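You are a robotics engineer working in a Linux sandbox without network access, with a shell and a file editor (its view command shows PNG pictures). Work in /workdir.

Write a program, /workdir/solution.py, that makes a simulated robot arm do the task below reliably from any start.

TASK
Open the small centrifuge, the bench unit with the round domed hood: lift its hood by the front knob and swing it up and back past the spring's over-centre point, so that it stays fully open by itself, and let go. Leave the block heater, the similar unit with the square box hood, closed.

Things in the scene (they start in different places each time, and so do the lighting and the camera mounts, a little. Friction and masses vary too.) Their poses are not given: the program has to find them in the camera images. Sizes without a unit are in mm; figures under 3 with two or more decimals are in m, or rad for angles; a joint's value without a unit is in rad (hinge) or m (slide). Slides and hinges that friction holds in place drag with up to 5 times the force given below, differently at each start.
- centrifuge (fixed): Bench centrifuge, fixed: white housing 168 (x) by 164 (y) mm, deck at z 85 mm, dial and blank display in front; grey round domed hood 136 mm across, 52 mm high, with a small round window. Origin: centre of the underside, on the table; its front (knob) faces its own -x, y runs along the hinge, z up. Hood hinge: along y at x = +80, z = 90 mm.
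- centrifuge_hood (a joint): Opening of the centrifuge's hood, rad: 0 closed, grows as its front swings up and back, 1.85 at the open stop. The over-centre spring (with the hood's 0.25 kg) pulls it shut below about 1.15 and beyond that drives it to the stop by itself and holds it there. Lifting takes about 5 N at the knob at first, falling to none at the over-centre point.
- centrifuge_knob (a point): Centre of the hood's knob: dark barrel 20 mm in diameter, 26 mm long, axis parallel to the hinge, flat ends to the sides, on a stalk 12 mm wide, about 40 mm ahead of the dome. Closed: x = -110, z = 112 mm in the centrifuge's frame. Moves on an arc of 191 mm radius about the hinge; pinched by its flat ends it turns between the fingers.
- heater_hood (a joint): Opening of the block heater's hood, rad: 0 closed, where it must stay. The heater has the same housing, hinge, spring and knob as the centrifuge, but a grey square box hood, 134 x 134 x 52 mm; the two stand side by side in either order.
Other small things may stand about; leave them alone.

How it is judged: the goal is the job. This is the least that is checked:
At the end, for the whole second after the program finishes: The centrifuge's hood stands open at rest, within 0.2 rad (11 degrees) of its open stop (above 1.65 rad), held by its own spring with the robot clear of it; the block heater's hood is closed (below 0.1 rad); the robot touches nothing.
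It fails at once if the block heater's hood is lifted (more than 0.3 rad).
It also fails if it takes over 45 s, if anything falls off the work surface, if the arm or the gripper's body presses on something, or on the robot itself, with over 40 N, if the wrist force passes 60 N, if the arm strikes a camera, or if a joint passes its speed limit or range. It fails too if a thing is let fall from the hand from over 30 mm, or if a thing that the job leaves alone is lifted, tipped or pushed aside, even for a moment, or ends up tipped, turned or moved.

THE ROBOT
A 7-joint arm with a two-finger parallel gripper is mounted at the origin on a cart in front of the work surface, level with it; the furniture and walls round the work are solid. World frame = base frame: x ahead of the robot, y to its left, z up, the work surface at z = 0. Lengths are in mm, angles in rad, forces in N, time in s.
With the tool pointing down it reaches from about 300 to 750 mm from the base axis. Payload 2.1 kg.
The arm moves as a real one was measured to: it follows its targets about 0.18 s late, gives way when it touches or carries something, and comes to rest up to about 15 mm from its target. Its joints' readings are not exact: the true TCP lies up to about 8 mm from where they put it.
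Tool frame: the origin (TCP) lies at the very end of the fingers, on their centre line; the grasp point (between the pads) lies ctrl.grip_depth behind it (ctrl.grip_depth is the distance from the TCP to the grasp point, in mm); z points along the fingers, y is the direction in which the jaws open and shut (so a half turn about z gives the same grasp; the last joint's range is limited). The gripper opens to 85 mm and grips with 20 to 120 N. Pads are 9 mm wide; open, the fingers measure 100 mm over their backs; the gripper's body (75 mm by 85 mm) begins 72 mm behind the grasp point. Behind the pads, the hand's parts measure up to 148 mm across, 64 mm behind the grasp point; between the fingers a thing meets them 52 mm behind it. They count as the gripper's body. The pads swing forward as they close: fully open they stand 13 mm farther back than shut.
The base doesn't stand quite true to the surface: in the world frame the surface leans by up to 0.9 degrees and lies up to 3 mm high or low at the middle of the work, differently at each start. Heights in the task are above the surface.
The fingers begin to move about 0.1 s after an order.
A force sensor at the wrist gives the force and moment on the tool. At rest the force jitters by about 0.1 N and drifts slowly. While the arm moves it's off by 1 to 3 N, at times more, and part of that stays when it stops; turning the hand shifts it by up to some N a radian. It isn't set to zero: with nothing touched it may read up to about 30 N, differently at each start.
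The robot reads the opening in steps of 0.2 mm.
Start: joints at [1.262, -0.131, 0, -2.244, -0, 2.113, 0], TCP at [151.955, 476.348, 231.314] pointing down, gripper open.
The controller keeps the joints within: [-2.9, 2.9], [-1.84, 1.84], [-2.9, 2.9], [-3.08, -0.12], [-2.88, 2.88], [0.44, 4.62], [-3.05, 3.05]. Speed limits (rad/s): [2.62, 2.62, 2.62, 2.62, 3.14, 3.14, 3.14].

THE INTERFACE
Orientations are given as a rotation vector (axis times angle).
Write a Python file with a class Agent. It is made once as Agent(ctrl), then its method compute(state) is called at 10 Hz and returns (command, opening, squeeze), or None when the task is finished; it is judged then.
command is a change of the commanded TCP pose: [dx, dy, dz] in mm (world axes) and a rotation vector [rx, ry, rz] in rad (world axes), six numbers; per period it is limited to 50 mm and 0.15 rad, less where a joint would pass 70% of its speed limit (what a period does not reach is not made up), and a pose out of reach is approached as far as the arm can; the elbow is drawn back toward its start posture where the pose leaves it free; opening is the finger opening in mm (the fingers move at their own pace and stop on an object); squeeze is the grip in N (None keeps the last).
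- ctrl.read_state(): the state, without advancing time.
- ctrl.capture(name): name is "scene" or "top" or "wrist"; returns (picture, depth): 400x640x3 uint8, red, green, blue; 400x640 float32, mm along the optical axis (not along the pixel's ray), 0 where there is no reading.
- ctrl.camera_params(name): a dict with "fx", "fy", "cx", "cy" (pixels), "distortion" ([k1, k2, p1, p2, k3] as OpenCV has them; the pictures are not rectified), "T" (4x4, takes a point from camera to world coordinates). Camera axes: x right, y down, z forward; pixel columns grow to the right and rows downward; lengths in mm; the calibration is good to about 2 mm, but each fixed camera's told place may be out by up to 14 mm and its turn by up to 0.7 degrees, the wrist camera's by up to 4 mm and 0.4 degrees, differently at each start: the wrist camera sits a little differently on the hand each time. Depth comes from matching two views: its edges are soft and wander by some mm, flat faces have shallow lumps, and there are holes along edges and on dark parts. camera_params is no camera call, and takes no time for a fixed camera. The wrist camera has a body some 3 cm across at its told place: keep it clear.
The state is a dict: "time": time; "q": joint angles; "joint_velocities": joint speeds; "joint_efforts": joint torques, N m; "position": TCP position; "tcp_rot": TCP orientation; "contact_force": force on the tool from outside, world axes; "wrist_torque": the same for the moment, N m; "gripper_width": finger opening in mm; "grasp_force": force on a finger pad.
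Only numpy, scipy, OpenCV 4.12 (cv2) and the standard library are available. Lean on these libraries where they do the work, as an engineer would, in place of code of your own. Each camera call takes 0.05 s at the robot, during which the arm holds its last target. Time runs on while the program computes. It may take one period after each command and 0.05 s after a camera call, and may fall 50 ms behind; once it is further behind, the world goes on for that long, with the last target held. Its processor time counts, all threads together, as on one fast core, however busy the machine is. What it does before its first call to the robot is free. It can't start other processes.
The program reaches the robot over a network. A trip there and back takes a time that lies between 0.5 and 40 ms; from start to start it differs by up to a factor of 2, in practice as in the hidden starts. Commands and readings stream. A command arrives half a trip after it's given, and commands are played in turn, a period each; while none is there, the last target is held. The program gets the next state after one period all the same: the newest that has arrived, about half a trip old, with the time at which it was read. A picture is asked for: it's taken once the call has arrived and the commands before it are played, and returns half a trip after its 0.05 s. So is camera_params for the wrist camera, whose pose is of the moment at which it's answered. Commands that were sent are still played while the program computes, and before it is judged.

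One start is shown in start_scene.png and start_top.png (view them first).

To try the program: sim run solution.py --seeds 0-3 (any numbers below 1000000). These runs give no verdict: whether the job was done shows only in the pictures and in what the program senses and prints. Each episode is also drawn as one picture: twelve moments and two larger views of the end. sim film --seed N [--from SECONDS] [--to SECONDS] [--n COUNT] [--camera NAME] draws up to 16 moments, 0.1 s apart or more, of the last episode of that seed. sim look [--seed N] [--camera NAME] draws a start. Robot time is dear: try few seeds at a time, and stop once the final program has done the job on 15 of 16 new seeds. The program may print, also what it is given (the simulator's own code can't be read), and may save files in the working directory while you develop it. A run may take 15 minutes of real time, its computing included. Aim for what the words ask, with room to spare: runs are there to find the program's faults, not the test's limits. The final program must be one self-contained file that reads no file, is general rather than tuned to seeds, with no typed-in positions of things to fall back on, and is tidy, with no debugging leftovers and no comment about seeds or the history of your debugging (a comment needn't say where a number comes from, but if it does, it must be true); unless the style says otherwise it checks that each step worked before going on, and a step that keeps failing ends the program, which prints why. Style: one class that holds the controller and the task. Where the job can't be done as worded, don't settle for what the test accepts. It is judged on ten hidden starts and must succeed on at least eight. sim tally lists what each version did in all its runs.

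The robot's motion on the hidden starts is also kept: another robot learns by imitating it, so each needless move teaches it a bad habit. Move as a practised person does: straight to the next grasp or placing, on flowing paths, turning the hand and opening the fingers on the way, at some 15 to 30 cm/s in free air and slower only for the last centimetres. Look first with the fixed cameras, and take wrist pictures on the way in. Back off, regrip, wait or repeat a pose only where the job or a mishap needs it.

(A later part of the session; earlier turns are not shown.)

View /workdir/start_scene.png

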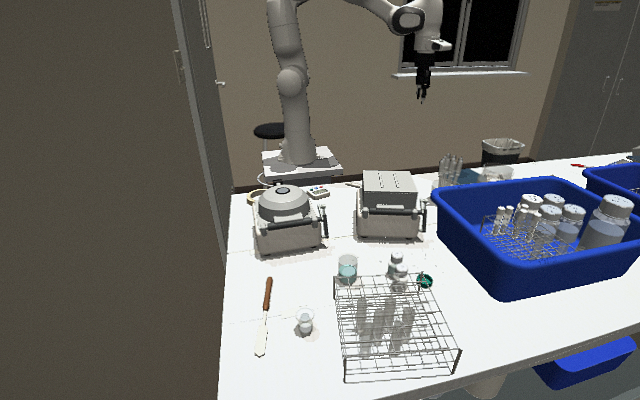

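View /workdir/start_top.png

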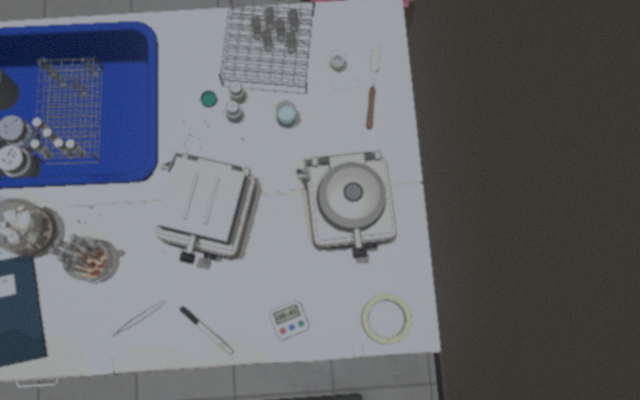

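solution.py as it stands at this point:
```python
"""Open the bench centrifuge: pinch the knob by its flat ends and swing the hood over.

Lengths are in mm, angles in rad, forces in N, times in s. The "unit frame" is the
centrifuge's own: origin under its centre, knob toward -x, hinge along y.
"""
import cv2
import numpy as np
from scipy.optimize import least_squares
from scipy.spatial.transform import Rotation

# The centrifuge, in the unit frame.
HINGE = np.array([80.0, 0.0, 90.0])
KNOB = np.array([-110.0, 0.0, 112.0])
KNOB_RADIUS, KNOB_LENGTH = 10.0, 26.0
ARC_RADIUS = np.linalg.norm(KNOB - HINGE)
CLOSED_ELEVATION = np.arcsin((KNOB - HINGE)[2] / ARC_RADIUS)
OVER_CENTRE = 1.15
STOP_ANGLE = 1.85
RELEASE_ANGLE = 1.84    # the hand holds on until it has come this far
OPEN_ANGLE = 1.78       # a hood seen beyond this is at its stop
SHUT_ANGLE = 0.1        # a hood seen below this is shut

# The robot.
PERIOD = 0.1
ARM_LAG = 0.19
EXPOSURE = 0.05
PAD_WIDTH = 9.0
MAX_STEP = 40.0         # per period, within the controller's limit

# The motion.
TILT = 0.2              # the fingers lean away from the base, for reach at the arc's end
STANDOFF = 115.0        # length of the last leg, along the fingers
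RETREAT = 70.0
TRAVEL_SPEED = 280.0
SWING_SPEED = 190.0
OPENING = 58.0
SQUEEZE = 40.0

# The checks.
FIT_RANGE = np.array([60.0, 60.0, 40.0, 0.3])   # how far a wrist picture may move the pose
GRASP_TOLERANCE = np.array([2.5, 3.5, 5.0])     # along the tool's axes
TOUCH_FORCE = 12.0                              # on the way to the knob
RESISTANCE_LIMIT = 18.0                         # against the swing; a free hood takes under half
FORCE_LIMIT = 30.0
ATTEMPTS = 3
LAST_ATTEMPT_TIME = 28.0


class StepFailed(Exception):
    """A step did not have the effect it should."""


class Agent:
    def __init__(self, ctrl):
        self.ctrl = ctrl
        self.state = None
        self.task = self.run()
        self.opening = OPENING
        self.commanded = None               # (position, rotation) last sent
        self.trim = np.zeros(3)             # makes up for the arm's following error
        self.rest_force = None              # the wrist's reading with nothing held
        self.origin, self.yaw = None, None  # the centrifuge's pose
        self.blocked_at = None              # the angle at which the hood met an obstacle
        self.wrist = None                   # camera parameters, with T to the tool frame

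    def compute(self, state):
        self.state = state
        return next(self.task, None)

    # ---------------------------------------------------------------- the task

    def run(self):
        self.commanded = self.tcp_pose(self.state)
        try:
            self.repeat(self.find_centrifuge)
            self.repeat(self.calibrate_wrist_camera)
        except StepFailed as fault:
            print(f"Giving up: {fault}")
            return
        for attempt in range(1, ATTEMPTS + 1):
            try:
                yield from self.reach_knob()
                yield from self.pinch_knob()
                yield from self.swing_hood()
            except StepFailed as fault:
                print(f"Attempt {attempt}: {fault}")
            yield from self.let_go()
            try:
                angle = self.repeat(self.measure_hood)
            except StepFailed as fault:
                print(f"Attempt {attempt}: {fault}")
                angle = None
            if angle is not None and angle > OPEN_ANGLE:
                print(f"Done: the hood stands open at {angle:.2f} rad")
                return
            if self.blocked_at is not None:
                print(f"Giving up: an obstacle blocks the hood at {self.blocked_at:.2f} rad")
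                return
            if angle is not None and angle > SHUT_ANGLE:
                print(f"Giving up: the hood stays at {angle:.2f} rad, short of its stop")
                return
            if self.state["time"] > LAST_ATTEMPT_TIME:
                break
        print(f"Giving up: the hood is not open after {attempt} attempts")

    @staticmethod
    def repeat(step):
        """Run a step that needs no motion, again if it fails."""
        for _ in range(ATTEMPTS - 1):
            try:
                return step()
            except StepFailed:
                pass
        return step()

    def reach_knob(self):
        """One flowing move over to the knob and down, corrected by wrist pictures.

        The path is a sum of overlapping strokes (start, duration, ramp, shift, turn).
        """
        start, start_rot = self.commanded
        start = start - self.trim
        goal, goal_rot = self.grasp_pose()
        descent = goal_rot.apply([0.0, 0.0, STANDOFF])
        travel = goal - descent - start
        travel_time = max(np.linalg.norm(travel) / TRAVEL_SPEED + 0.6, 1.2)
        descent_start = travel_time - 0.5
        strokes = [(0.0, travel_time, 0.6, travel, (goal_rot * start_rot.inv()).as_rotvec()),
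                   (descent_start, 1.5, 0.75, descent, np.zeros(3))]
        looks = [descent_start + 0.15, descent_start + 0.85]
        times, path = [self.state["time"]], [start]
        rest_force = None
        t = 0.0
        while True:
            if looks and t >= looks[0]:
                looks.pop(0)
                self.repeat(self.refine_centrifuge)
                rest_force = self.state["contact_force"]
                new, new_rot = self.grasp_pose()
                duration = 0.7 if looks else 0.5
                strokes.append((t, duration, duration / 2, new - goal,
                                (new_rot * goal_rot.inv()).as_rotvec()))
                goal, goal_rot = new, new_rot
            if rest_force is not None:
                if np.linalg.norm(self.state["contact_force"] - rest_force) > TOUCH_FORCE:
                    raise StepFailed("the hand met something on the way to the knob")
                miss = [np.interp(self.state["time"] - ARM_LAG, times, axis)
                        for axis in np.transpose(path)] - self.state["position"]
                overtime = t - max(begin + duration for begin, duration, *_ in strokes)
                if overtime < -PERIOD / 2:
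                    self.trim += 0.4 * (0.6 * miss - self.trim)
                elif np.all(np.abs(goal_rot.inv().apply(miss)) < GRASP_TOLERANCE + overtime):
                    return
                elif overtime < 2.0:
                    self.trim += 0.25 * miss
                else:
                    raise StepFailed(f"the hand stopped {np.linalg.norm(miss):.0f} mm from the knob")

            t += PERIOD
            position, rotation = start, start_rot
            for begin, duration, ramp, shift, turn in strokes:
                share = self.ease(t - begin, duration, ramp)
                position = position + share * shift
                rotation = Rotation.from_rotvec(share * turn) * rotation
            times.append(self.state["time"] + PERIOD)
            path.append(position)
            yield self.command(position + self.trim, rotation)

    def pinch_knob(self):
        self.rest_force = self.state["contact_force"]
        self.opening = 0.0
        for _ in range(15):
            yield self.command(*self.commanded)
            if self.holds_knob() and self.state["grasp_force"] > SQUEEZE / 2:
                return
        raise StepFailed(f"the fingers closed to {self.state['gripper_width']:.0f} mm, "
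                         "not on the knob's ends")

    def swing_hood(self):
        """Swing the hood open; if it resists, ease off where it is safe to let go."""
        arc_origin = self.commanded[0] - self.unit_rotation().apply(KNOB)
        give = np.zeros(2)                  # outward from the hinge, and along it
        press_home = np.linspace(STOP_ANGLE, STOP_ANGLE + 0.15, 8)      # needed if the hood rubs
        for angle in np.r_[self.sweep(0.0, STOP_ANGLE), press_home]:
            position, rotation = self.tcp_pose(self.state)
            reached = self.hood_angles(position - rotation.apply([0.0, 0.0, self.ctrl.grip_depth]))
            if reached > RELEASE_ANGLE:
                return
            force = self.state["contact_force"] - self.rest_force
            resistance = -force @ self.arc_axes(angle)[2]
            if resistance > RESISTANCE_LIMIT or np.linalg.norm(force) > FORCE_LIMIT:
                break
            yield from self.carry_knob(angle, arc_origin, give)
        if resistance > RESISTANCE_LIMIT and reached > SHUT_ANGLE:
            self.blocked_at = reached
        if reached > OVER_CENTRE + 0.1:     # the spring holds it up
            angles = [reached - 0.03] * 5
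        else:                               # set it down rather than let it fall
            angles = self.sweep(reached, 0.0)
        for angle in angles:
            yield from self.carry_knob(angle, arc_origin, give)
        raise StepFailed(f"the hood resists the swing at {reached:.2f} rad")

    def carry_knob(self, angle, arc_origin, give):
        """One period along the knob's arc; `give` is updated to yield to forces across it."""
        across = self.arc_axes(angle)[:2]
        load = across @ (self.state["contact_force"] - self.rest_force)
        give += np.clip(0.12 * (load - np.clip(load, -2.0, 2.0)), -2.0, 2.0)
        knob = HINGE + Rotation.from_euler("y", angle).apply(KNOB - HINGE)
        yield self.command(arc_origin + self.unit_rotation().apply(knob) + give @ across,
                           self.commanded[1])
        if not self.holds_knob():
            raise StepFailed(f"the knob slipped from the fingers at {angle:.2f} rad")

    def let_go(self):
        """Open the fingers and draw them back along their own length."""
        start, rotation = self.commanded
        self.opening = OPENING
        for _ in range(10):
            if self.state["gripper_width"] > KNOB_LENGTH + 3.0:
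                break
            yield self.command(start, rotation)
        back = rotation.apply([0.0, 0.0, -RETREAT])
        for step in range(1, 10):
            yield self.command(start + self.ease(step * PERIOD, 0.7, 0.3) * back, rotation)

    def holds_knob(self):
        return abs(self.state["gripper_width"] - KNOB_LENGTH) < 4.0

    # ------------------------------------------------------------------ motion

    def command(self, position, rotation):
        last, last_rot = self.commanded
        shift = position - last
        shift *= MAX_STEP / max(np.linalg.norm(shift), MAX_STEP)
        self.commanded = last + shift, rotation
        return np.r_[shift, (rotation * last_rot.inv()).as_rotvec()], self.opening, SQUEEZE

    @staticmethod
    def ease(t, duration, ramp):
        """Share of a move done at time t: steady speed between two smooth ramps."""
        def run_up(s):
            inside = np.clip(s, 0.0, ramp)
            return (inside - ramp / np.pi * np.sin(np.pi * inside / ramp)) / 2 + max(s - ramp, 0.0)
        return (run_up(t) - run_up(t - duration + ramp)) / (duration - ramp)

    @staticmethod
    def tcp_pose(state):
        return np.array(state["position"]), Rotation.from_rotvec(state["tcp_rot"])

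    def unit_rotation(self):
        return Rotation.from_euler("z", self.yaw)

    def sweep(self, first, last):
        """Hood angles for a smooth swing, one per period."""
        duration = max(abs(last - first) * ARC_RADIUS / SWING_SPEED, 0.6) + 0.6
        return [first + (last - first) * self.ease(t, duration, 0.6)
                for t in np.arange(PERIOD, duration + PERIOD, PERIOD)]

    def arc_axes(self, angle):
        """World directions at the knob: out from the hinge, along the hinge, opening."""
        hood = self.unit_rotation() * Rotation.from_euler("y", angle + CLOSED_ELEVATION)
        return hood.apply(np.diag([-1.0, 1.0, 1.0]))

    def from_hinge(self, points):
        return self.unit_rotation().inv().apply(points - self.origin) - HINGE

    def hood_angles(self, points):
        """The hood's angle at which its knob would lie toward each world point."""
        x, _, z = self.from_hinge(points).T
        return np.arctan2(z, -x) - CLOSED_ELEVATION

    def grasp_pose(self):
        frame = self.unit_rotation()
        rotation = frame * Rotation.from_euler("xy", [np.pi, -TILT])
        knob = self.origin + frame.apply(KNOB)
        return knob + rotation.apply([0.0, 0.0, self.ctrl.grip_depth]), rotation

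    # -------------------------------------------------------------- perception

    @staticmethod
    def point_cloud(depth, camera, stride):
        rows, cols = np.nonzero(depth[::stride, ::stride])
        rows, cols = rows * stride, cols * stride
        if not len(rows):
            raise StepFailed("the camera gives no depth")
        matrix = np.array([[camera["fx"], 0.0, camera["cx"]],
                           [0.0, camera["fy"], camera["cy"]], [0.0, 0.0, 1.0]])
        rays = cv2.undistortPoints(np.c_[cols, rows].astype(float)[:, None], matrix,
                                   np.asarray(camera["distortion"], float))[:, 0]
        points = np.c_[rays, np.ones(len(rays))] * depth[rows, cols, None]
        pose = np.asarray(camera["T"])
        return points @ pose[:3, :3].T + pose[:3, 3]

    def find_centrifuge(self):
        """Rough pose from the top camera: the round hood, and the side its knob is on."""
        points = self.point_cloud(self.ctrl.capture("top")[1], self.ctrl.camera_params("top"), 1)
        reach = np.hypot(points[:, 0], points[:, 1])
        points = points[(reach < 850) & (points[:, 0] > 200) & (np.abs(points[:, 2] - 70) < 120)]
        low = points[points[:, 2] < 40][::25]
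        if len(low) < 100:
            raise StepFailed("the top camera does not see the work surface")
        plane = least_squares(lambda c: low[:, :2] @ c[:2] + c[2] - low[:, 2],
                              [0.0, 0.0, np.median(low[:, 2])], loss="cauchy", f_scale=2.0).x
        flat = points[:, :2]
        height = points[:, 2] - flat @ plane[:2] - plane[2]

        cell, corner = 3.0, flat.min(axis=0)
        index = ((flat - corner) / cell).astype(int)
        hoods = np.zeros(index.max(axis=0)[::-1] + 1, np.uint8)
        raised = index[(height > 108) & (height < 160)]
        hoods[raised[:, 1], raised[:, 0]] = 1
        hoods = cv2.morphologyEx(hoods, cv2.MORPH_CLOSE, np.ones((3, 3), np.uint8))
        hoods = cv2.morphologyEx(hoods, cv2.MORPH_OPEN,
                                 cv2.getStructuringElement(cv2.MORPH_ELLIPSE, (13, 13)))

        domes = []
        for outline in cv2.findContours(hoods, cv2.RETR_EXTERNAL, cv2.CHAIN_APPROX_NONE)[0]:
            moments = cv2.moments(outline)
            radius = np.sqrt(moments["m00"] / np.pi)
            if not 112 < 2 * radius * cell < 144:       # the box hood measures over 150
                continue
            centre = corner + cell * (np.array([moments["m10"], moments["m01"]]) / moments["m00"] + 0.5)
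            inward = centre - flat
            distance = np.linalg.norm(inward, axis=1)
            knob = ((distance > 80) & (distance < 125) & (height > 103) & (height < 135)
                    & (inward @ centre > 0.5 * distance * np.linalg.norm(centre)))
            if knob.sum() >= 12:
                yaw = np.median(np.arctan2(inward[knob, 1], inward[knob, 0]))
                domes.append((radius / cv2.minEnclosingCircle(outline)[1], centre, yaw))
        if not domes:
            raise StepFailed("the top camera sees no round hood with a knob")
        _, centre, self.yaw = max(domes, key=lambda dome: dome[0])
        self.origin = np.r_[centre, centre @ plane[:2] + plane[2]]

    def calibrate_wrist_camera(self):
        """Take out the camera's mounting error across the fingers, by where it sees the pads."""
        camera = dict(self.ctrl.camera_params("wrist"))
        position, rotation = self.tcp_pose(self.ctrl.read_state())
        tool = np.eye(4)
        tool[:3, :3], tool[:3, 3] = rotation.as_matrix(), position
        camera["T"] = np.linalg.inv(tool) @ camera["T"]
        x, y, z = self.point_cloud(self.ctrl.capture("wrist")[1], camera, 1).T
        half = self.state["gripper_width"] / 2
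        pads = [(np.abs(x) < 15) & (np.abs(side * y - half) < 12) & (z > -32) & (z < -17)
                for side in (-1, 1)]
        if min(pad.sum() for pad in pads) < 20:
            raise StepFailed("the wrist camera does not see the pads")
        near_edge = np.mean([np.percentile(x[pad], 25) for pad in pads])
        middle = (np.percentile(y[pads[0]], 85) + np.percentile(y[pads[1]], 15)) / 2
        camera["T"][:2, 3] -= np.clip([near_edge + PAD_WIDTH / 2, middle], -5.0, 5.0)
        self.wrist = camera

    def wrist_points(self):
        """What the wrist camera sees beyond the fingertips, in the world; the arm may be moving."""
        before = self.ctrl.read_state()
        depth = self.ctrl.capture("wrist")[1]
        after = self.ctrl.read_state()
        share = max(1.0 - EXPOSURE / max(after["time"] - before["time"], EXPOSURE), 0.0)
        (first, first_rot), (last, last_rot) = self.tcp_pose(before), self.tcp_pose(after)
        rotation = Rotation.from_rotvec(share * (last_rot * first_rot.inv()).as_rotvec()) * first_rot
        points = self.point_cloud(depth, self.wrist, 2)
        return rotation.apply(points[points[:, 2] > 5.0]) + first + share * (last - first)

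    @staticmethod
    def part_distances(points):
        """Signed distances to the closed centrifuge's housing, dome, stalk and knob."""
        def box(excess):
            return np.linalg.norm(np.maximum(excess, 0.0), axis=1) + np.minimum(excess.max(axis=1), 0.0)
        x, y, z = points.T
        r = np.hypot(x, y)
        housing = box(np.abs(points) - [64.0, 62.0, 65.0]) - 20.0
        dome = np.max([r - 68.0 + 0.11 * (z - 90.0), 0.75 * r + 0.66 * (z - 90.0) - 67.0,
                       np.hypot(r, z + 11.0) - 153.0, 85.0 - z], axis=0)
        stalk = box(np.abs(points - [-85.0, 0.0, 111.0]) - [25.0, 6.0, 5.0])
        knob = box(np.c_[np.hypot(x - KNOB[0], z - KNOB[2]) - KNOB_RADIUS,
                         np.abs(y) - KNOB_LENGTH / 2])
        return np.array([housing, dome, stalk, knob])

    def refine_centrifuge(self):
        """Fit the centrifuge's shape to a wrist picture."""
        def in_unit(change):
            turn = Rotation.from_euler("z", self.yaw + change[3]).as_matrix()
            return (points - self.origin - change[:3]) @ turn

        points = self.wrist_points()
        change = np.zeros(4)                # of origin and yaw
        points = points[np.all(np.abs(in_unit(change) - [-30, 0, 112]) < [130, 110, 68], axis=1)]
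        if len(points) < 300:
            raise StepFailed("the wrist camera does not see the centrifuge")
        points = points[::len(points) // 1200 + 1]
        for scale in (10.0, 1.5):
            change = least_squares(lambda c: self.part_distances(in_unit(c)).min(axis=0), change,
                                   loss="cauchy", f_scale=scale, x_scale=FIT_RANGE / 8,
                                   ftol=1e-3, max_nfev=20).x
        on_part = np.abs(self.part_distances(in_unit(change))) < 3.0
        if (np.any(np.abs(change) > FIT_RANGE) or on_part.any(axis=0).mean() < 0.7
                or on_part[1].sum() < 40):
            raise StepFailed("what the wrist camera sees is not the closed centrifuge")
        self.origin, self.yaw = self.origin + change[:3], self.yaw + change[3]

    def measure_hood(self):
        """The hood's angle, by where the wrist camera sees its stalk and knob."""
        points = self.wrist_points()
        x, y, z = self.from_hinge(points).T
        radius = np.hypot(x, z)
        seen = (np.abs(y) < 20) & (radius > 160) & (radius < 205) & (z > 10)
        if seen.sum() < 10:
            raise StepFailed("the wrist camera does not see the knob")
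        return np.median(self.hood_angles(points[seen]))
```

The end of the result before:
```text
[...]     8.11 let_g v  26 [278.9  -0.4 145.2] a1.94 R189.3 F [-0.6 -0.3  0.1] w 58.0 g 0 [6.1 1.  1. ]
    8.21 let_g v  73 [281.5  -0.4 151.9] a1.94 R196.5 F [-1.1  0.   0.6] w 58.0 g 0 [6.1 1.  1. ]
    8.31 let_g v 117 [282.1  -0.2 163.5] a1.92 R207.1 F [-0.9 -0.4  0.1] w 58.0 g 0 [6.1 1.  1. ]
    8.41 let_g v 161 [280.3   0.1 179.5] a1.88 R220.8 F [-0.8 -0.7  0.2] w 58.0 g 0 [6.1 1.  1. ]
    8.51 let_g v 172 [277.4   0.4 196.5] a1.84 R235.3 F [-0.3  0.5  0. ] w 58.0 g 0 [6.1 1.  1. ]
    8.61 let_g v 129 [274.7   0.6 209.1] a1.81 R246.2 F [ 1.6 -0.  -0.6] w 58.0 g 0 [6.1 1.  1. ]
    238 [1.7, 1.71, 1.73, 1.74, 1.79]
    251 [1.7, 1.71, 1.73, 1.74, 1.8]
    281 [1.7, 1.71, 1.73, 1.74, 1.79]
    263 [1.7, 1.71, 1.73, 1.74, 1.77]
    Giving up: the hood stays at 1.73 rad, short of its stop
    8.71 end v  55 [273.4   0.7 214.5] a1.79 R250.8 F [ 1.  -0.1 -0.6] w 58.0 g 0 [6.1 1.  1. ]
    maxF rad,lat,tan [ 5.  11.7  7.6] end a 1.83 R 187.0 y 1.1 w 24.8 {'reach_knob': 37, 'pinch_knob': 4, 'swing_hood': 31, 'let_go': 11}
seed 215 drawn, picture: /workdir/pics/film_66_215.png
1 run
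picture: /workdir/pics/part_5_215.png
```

```bash
cd /workdir; sed -i 's/^RELEASE_ANGLE = 1.84 /RELEASE_ANGLE = 1.80 /; s/STOP_ANGLE + 0.15, 8)      #/STOP_ANGLE + 0.1, 6)    #/' solution.py
sim run solution.py --seeds 300-315 | grep -v -e drawn -e printed
python3 -c "
import cv2,glob,numpy as np
def last(s):return cv2.imread(sorted(glob.glob(f'pics/film_*_{s}.png'))[-1])
def lab(i,s):i=i.copy();cv2.putText(i,str(s),(10,50),0,1,(0,0,255),2);return i
G=[lab(cv2.resize(last(s)[675:],(640,240)),s) for s in range(300,316)]+[np.zeros((240,640,3),np.uint8)]*2
cv2.imwrite('m2.png',np.vstack([np.hstack(G[i:i+3]) for i in range(0,18,3)]))"
```

View /workdir/m2.png

```text
seed 300: ran (10.01 s, 0.06 s of it while the program computed)
  peaks (forces smoothed over 0.04 s; joint_speed as a share of its limit): {'wrist_N': 15.11, 'joint_speed': 0.32}
    Done: the hood stands open at 1.81 rad
seed 301: ran (10.28 s, 0.05 s of it while the program computed)
  peaks (forces smoothed over 0.04 s; joint_speed as a share of its limit): {'wrist_N': 14.89, 'joint_speed': 0.29}
    Done: the hood stands open at 1.83 rad
seed 302: ran (9.87 s, 0.07 s of it while the program computed)
  peaks (forces smoothed over 0.04 s; joint_speed as a share of its limit): {'wrist_N': 11.56, 'joint_speed': 0.27}
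    Done: the hood stands open at 1.80 rad
seed 303: ran (9.97 s, 0.07 s of it while the program computed)
  peaks (forces smoothed over 0.04 s; joint_speed as a share of its limit): {'wrist_N': 14.15, 'joint_speed': 0.33}
    Done: the hood stands open at 1.82 rad
seed 304: ran (9.7 s)
  peaks (forces smoothed over 0.04 s; joint_speed as a share of its limit): {'wrist_N': 25.9, 'joint_speed': 0.25}
    Attempt 1: the hood resists the swing at 0.94 rad
    Giving up: an obstacle blocks the hood at 0.94 rad
seed 305: ran (9.68 s, 0.05 s of it while the program computed)
  peaks (forces smoothed over 0.04 s; joint_speed as a share of its limit): {'wrist_N': 10.63, 'joint_speed': 0.27}
    Done: the hood stands open at 1.82 rad
seed 306: ran (9.96 s, 0.06 s of it while the program computed)
  peaks (forces smoothed over 0.04 s; joint_speed as a share of its limit): {'wrist_N': 11.7, 'joint_speed': 0.31}
    Done: the hood stands open at 1.81 rad
seed 307: ran (9.12 s, 0.07 s of it while the program computed)
  peaks (forces smoothed over 0.04 s; joint_speed as a share of its limit): {'wrist_N': 22.39, 'joint_speed': 0.3}
    Attempt 1: the hood resists the swing at 1.35 rad
    Giving up: an obstacle blocks the hood at 1.35 rad
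seed 308: ran (10.06 s, 0.05 s of it while the program computed)
  peaks (forces smoothed over 0.04 s; joint_speed as a share of its limit): {'wrist_N': 15.49, 'joint_speed': 0.28}
    Done: the hood stands open at 1.80 rad
seed 309: ran (9.07 s, 0.06 s of it while the program computed)
  peaks (forces smoothed over 0.04 s; joint_speed as a share of its limit): {'wrist_N': 15.44, 'joint_speed': 0.28}
    Done: the hood stands open at 1.82 rad
seed 310: ran (10.02 s, 0.07 s of it while the program computed)
  peaks (forces smoothed over 0.04 s; joint_speed as a share of its limit): {'wrist_N': 27.59, 'joint_speed': 0.29}
    Attempt 1: the hood resists the swing at 1.02 rad
    Giving up: an obstacle blocks the hood at 1.02 rad
seed 311: ran (8.89 s, 0.06 s of it while the program computed)
  peaks (forces smoothed over 0.04 s; joint_speed as a share of its limit): {'wrist_N': 14.9, 'joint_speed': 0.28}
    Done: the hood stands open at 1.82 rad
seed 312: ran (9.15 s, 0.05 s of it while the program computed)
  peaks (forces smoothed over 0.04 s; joint_speed as a share of its limit): {'wrist_N': 10.63, 'joint_speed': 0.26}
    Done: the hood stands open at 1.83 rad
seed 313: ran (8.87 s, 0.05 s of it while the program computed)
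  peaks (forces smoothed over 0.04 s; joint_speed as a share of its limit): {'wrist_N': 12.21, 'joint_speed': 0.3}
    Done: the hood stands open at 1.81 rad
seed 314: ran (9.82 s, 0.05 s of it while the program computed)
  peaks (forces smoothed over 0.04 s; joint_speed as a share of its limit): {'wrist_N': 11.49, 'joint_speed': 0.27}
    Done: the hood stands open at 1.81 rad
seed 315: ran (9.67 s, 0.07 s of it while the program computed)
  peaks (forces smoothed over 0.04 s; joint_speed as a share of its limit): {'wrist_N': 26.51, 'joint_speed': 0.21}
    Attempt 1: the hood resists the swing at 0.65 rad
    Giving up: an obstacle blocks the hood at 0.65 rad
16 run
```

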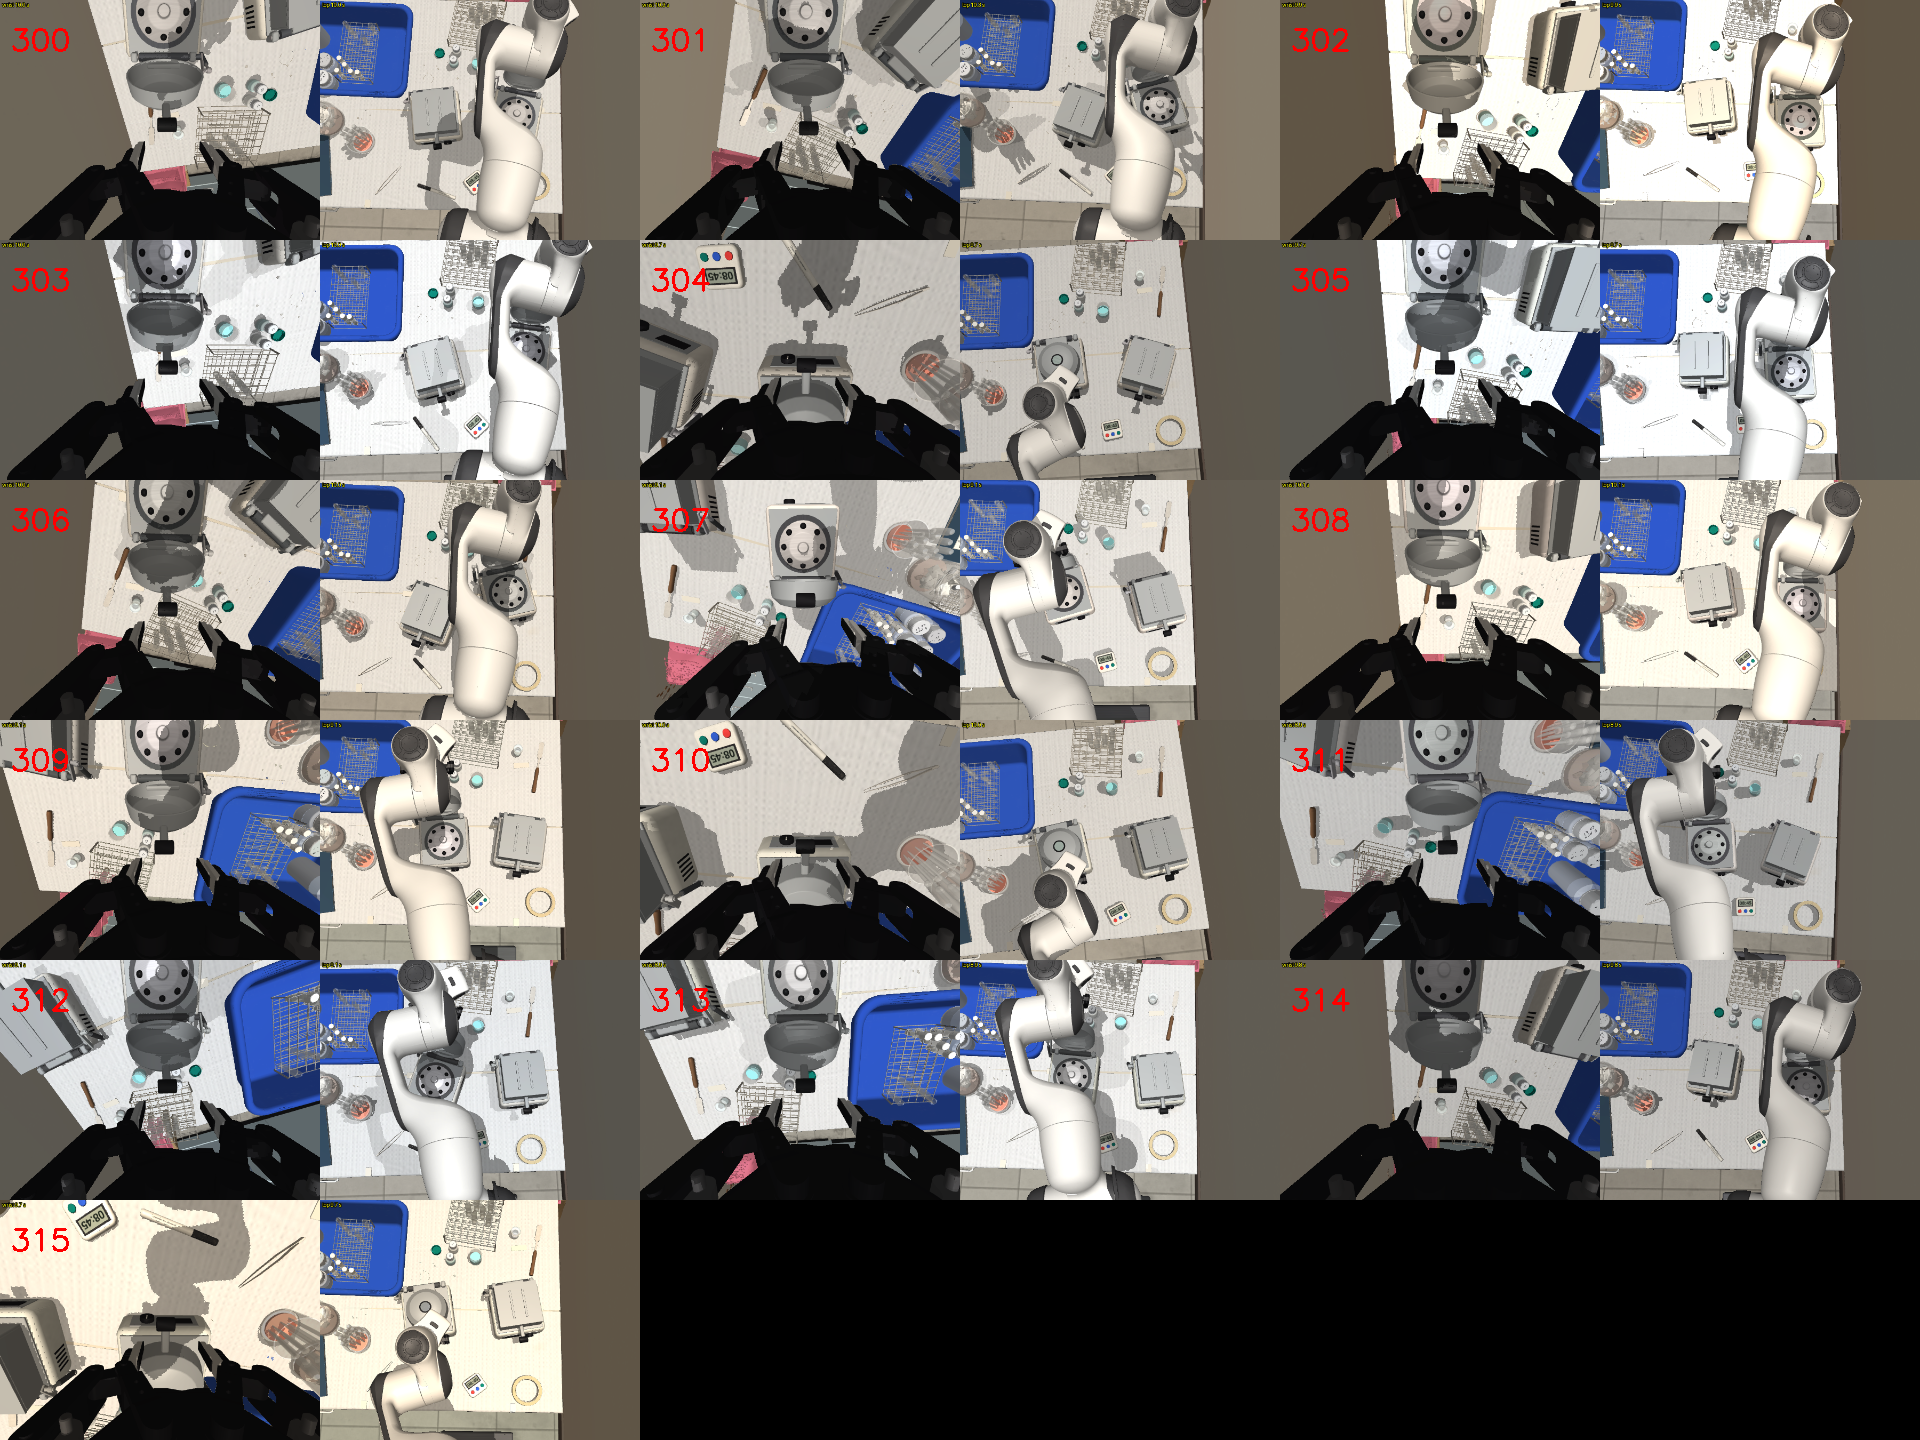

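```bash
cd /workdir; for s in 304 307 310 315; do sim run dbg3.py --seeds $s | grep -v -e drawn -e '1 run' -e printed & done; wait; sim tally | tail -30; python3 -m pyflakes solution.py 2>&1 | head -3; sed -n 10,50p solution.py; grep -n -i -e seed -e pickle -e 'open(' solution.py
```

```text
seed 307: ran (11.89 s, 0.05 s of it while the program computed)
  peaks (forces smoothed over 0.04 s; joint_speed as a share of its limit): {'wrist_N': 34.96, 'joint_speed': 0.27}
    pose [588. 151.   4.] 0.28
    1.35:13 1.36:16 1.37:19 1.38:21 1.38:22 1.38:24 1.39:25 1.39:27 1.40:29 1.40:31 1.40:32 1.41:32 1.41:33 1.41:33
    Giving up: the hood stays at 1.28 rad, short of its stop
seed 315: ran (12.17 s, 0.07 s of it while the program computed)
  peaks (forces smoothed over 0.04 s; joint_speed as a share of its limit): {'wrist_N': 34.15, 'joint_speed': 0.26}
    pose [600. 160.   5.] 0.15
    0.62:11 0.63:14 0.64:15 0.64:16 0.64:17 0.65:19 0.65:20 0.66:20 0.66:22 0.66:23 0.67:25 0.67:25 0.67:27 0.67:28 0.68:29 0.68:30 0.68:31 0.68:32 0.69:31 0.69:31
    Giving up: the hood is not open after 1 attempts
seed 310: ran (13.32 s, 0.07 s of it while the program computed)
  peaks (forces smoothed over 0.04 s; joint_speed as a share of its limit): {'wrist_N': 36.99, 'joint_speed': 0.31}
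    pose [579. 167.  -1.] 0.11
    0.65:10 0.68:7 0.74:5 0.79:7 0.82:9 0.84:11 0.86:14 0.87:15 0.88:8 0.93:12 0.97:16 1.01:18 1.03:10 1.06:6 1.08:11 1.09:12 1.10:21 1.10:24 1.11:20 1.11:22 1.12:23 1.12:25 1.13:26 1.13:27 1.14:29 1.14:30 1.15:31 1.15:31 1.15:33 1.16:32
    Giving up: the hood is not open after 1 attempts
seed 304: ran (13.16 s, 0.06 s of it while the program computed)
  peaks (forces smoothed over 0.04 s; joint_speed as a share of its limit): {'wrist_N': 23.71, 'joint_speed': 0.18}
    pose [582. 162.   3.] 0.08
    0.91:10 0.92:12 0.93:14 0.94:15 0.94:16 0.95:17 0.96:15 1.03:7 1.09:5 1.14:13 1.15:14 1.16:16 1.17:19 1.17:20 1.22:6 1.26:12 1.28:16 1.30:17 1.31:21 1.31:22 1.34:16 1.36:20 1.37:20 1.40:19 1.43:19 1.47:16 1.50:20 1.54:15 1.58:15 1.60:7 1.64:15 1.67:13 1.71:12 1.74:8 1.76:11 1.79:13 1.82:12
    Done: the hood stands open at 1.82 rad
versions 1-5: 20 runs
version 6, inj.py: 1 runs, on seeds 5; peak wrist force 18 N, highest fall 0 mm, largest shift of a thing to be left alone 1 mm
version 7, dbg.py: 7 runs, on seeds 5-10; peak wrist force 39 N, highest fall 0 mm, largest shift of a thing to be left alone 1 mm
version 8, dbg.py: 1 runs, on seeds 8; peak wrist force 26 N, highest fall 0 mm, largest shift of a thing to be left alone 1 mm
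version 9, solution.py: 8 runs, on seeds 100-107; peak wrist force 26 N, highest fall 0 mm, largest shift of a thing to be left alone 1 mm
version 10, ctl.py: 1 runs, on seeds 102; peak wrist force 8 N, highest fall 0 mm, largest shift of a thing to be left alone 1 mm
version 11, dbg2.py: 2 runs, on seeds 105,107; peak wrist force 30 N, highest fall 0 mm, largest shift of a thing to be left alone 1 mm
version 12, solution.py: 16 runs, on seeds 200-215; peak wrist force 29 N, highest fall 0 mm, largest shift of a thing to be left alone 1 mm
version 13, dbg3.py: 8 runs, on seeds 201,208,211,215,304,307,310,315; peak wrist force 37 N, highest fall 0 mm, largest shift of a thing to be left alone 1 mm
version 14, dbg.py: 3 runs, on seeds 1,208,215; peak wrist force 29 N, highest fall 0 mm, largest shift of a thing to be left alone 1 mm
version 15, dbg.py: 2 runs, on seeds 2,215; peak wrist force 15 N, highest fall 0 mm, largest shift of a thing to be left alone 1 mm
version 16, dbg.py: 1 runs, on seeds 215; peak wrist force 15 N, highest fall 0 mm, largest shift of a thing to be left alone 1 mm
version 17, solution.py as it stands: 16 runs, on seeds 300-315; peak wrist force 28 N, highest fall 0 mm, largest shift of a thing to be left alone 1 mm

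# The centrifuge, in the unit frame.
HINGE = np.array([80.0, 0.0, 90.0])
KNOB = np.array([-110.0, 0.0, 112.0])
KNOB_RADIUS, KNOB_LENGTH = 10.0, 26.0
ARC_RADIUS = np.linalg.norm(KNOB - HINGE)
CLOSED_ELEVATION = np.arcsin((KNOB - HINGE)[2] / ARC_RADIUS)
OVER_CENTRE = 1.15
STOP_ANGLE = 1.85
RELEASE_ANGLE = 1.80    # the hand holds on until it has come this far
OPEN_ANGLE = 1.78       # a hood seen beyond this is at its stop
SHUT_ANGLE = 0.1        # a hood seen below this is shut

# The robot.
PERIOD = 0.1
ARM_LAG = 0.19
EXPOSURE = 0.05
PAD_WIDTH = 9.0
MAX_STEP = 40.0         # per period, within the controller's limit

# The motion.
TILT = 0.2              # the fingers lean away from the base, for reach at the arc's end
STANDOFF = 115.0        # length of the last leg, along the fingers
RETREAT = 70.0
TRAVEL_SPEED = 280.0
SWING_SPEED = 190.0
OPENING = 58.0
SQUEEZE = 40.0

# The checks.
FIT_RANGE = np.array([60.0, 60.0, 40.0, 0.3])   # how far a wrist picture may move the pose
GRASP_TOLERANCE = np.array([2.5, 3.5, 5.0])     # along the tool's axes
TOUCH_FORCE = 12.0                              # on the way to the knob
RESISTANCE_LIMIT = 18.0                         # against the swing; a free hood takes under half
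FORCE_LIMIT = 30.0
ATTEMPTS = 3
LAST_ATTEMPT_TIME = 28.0


class StepFailed(Exception):
    """A step did not have the effect it should."""
```

```bash
cd /workdir; cp solution.py old/v17.py; python3 - <<'E'
s=open('solution.py').read()
def rep(a,b):
    global s
    assert s.count(a)==1,a
    s=s.replace(a,b)
def cut(a,b,new):
    global s
    i=s.index(a);j=s.index(b,i)
    s=s[:i]+new+s[j:]
cut("RESISTANCE_LIMIT = 18","ATTEMPTS = 3",'''RUB_FORCE = 10.0                                # against the swing; a free hood takes less
BLOCK_FORCE = 26.0                              # against the swing
FORCE_LIMIT = 36.0                              # in any direction
''')
cut("    def swing_hood","    def carry_knob",'''    def swing_hood(self):
        """Swing the hood to its stop, slowly where it rubs; give way if it is blocked."""
        arc_origin = self.commanded[0] - self.unit_rotation().apply(KNOB)
        give = np.zeros(2)                  # outward from the hinge, and along it
        duration = self.swing_time(STOP_ANGLE)
        t = 0.0
        while True:
            position, rotation = self.tcp_pose(self.state)
            reached = self.hood_angles(position - rotation.apply([0.0, 0.0, self.ctrl.grip_depth]))
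            force = self.state["contact_force"] - self.rest_force
            resistance = -force @ self.arc_axes(reached)[2]
            if (reached > RELEASE_ANGLE or resistance > BLOCK_FORCE
                    or np.linalg.norm(force) > FORCE_LIMIT or t > duration + 1.5):
                break
            t += PERIOD * np.interp(resistance, [RUB_FORCE, 2 * RUB_FORCE], [1.0, 0.25])
            creep = 0.2 * max(t - duration, 0.0)        # the arm gives way to a rubbing hood
            angle = STOP_ANGLE * self.ease(t, duration, SWING_RAMP) + creep
            yield from self.carry_knob(angle, arc_origin, give)

        if reached < OVER_CENTRE + 0.1:     # set it down rather than let it fall
            duration = self.swing_time(reached)
            for t in np.arange(PERIOD, duration + PERIOD, PERIOD):
                angle = reached * (1.0 - self.ease(t, duration, SWING_RAMP))
                yield from self.carry_knob(angle, arc_origin, give)
        elif resistance > RUB_FORCE / 2:    # the spring holds it up: ease off before letting go
            for _ in range(4):
                yield from self.carry_knob(reached - 0.02, arc_origin, give)
        if reached <= RELEASE_ANGLE:
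            if resistance > BLOCK_FORCE and reached > SHUT_ANGLE:
                self.blocked_at = reached
            raise StepFailed(f"the hood resists the swing at {reached:.2f} rad")

''')
cut("    def sweep","    def arc_axes",'''    @staticmethod
    def swing_time(angle):
        return max(angle * ARC_RADIUS / SWING_SPEED, SWING_RAMP) + SWING_RAMP

''')
rep("SWING_SPEED = 190.0\n","SWING_SPEED = 190.0\nSWING_RAMP = 0.6\n")
open('solution.py','w').write(s)
E
for s in 304 310 215 315; do sim run solution.py --seeds $s | grep -v -e drawn -e '1 run' -e printed & done; wait
```

```text
seed 315: ran (9.87 s, 0.07 s of it while the program computed)
  peaks (forces smoothed over 0.04 s; joint_speed as a share of its limit): {'wrist_N': 30.07, 'joint_speed': 0.23}
    Attempt 1: the hood resists the swing at 0.67 rad
    Giving up: an obstacle blocks the hood at 0.67 rad
seed 310: ran (10.42 s, 0.07 s of it while the program computed)
  peaks (forces smoothed over 0.04 s; joint_speed as a share of its limit): {'wrist_N': 34.52, 'joint_speed': 0.28}
    Attempt 1: the hood resists the swing at 1.13 rad
    Giving up: an obstacle blocks the hood at 1.13 rad
seed 215: ran (10.03 s, 0.07 s of it while the program computed)
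  peaks (forces smoothed over 0.04 s; joint_speed as a share of its limit): {'wrist_N': 15.14, 'joint_speed': 0.34}
    Giving up: the hood stays at 1.76 rad, short of its stop
seed 304: ran (10.76 s, 0.06 s of it while the program computed)
  peaks (forces smoothed over 0.04 s; joint_speed as a share of its limit): {'wrist_N': 26.06, 'joint_speed': 0.25}
    Giving up: the hood stays at 1.78 rad, short of its stop
```

```bash
cd /workdir; sim run solution.py --seeds 400-415 | grep -v -e drawn -e printed; sim tally | tail -1
python3 -c "
import cv2,glob,numpy as np
def last(s):return cv2.imread(sorted(glob.glob(f'pics/film_*_{s}.png'))[-1])
def lab(i,s):i=i.copy();cv2.putText(i,str(s),(10,50),0,1,(0,0,255),2);return i
G=[lab(cv2.resize(last(s)[675:],(640,240)),s) for s in range(400,416)]+[np.zeros((240,640,3),np.uint8)]*2
cv2.imwrite('m2.png',np.vstack([np.hstack(G[i:i+3]) for i in range(0,18,3)]))"
```

View /workdir/m2.png

```text
seed 400: ran (9.95 s, 0.05 s of it while the program computed)
  peaks (forces smoothed over 0.04 s; joint_speed as a share of its limit): {'wrist_N': 16.01, 'joint_speed': 0.29}
    Done: the hood stands open at 1.81 rad
seed 401: ran (9.68 s, 0.06 s of it while the program computed)
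  peaks (forces smoothed over 0.04 s; joint_speed as a share of its limit): {'wrist_N': 28.73, 'joint_speed': 0.32}
    Attempt 1: the hood resists the swing at 1.52 rad
    Giving up: an obstacle blocks the hood at 1.52 rad
seed 402: ran (10.11 s, 0.06 s of it while the program computed)
  peaks (forces smoothed over 0.04 s; joint_speed as a share of its limit): {'wrist_N': 15.54, 'joint_speed': 0.35}
    Done: the hood stands open at 1.81 rad
seed 403: ran (9.98 s, 0.06 s of it while the program computed)
  peaks (forces smoothed over 0.04 s; joint_speed as a share of its limit): {'wrist_N': 15.49, 'joint_speed': 0.27}
    Done: the hood stands open at 1.84 rad
seed 404: ran (9.04 s)
  peaks (forces smoothed over 0.04 s; joint_speed as a share of its limit): {'wrist_N': 14.19, 'joint_speed': 0.29}
    Giving up: the hood stays at 1.74 rad, short of its stop
seed 405: ran (10.12 s, 0.07 s of it while the program computed)
  peaks (forces smoothed over 0.04 s; joint_speed as a share of its limit): {'wrist_N': 15.71, 'joint_speed': 0.27}
    Done: the hood stands open at 1.81 rad
seed 406: ran (8.94 s, 0.05 s of it while the program computed)
  peaks (forces smoothed over 0.04 s; joint_speed as a share of its limit): {'wrist_N': 14.03, 'joint_speed': 0.27}
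    Done: the hood stands open at 1.83 rad
seed 407: ran (9.12 s, 0.08 s of it while the program computed)
  peaks (forces smoothed over 0.04 s; joint_speed as a share of its limit): {'wrist_N': 13.73, 'joint_speed': 0.27}
    Done: the hood stands open at 1.81 rad
seed 408: ran (9.02 s, 0.05 s of it while the program computed)
  peaks (forces smoothed over 0.04 s; joint_speed as a share of its limit): {'wrist_N': 10.33, 'joint_speed': 0.26}
    Done: the hood stands open at 1.83 rad
seed 409: ran (9.28 s, 0.05 s of it while the program computed)
  peaks (forces smoothed over 0.04 s; joint_speed as a share of its limit): {'wrist_N': 15.67, 'joint_speed': 0.3}
    Done: the hood stands open at 1.80 rad
seed 410: ran (10.28 s, 0.07 s of it while the program computed)
  peaks (forces smoothed over 0.04 s; joint_speed as a share of its limit): {'wrist_N': 31.98, 'joint_speed': 0.28}
    Attempt 1: the hood resists the swing at 1.22 rad
    Giving up: an obstacle blocks the hood at 1.22 rad
seed 411: ran (10.17 s, 0.07 s of it while the program computed)
  peaks (forces smoothed over 0.04 s; joint_speed as a share of its limit): {'wrist_N': 14.25, 'joint_speed': 0.31}
    Done: the hood stands open at 1.81 rad
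seed 412: ran (9.19 s, 0.07 s of it while the program computed)
  peaks (forces smoothed over 0.04 s; joint_speed as a share of its limit): {'wrist_N': 8.54, 'joint_speed': 0.28}
    Done: the hood stands open at 1.83 rad
seed 413: ran (8.74 s)
  peaks (forces smoothed over 0.04 s; joint_speed as a share of its limit): {'wrist_N': 7.76, 'joint_speed': 0.23}
    Done: the hood stands open at 1.82 rad
seed 414: ran (9.08 s, 0.05 s of it while the program computed)
  peaks (forces smoothed over 0.04 s; joint_speed as a share of its limit): {'wrist_N': 31.97, 'joint_speed': 0.29}
    Attempt 1: the hood resists the swing at 1.37 rad
    Giving up: an obstacle blocks the hood at 1.37 rad
seed 415: ran (9.44 s)
  peaks (forces smoothed over 0.04 s; joint_speed as a share of its limit): {'wrist_N': 30.42, 'joint_speed': 0.23}
    Attempt 1: the hood resists the swing at 0.66 rad
    Giving up: an obstacle blocks the hood at 0.66 rad
16 run
version 18, solution.py as it stands: 20 runs, on seeds 215,304,310,315,400-415; peak wrist force 34 N, highest fall 0 mm, largest shift of a thing to be left alone 1 mm
```

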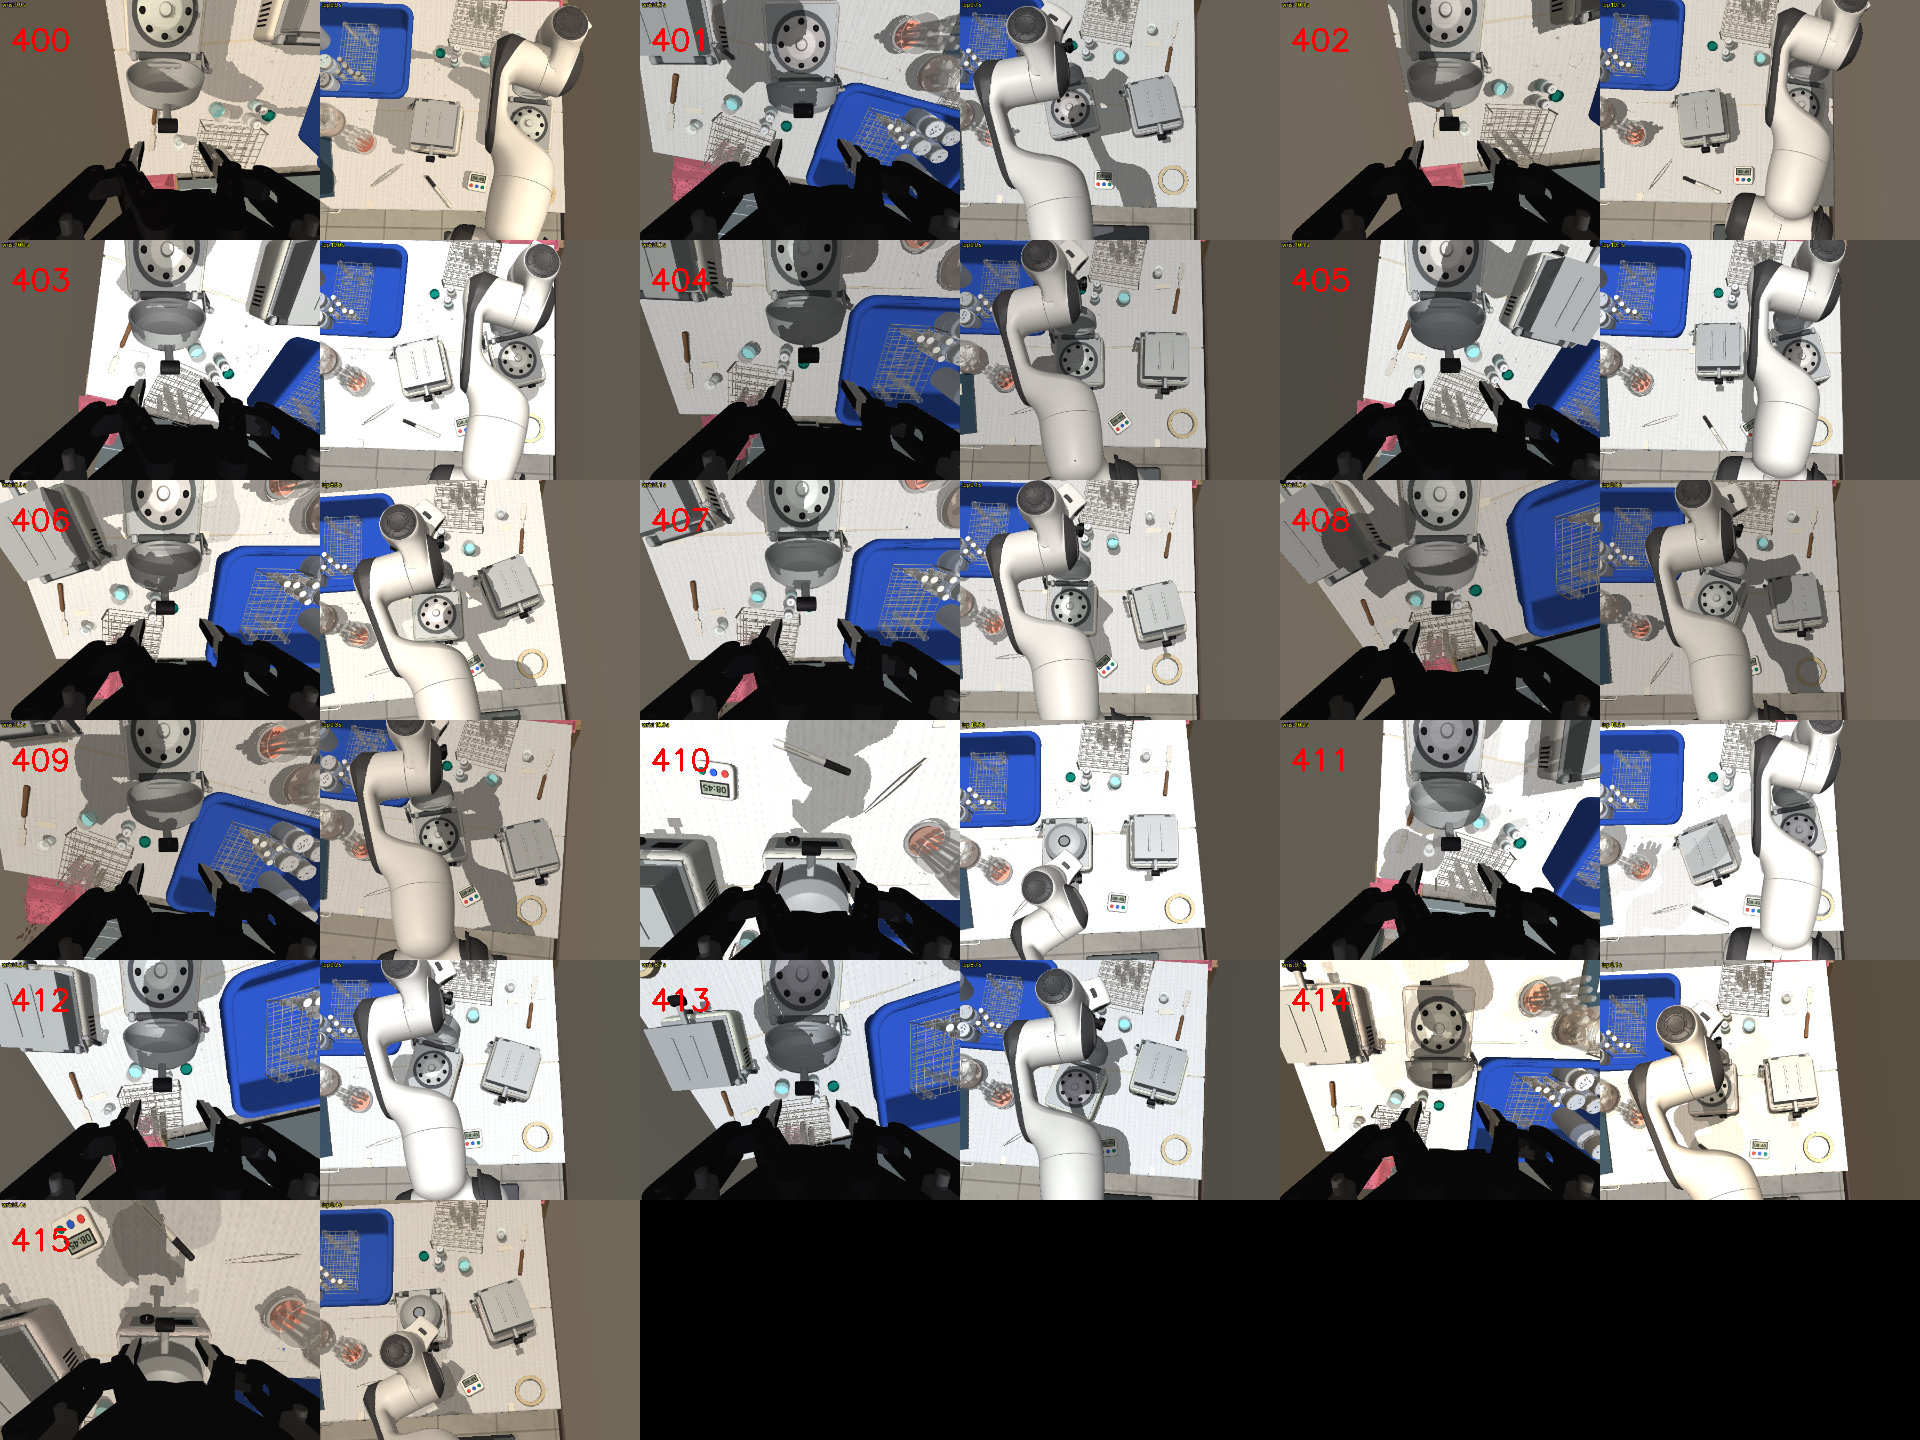

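```bash
cd /workdir; rm -rf d old __pycache__ m.png m2.png blk.py coarse.py ctl.py dbg*.py fit.py fk.py grab.py inj.py lib.py probe.py st.py v.py v2.py v3.py; ls; python3 -B -c "import solution"; wc -l solution.py
```

```text
pics
solution.py
start_scene.png
start_top.png
417 solution.py
```

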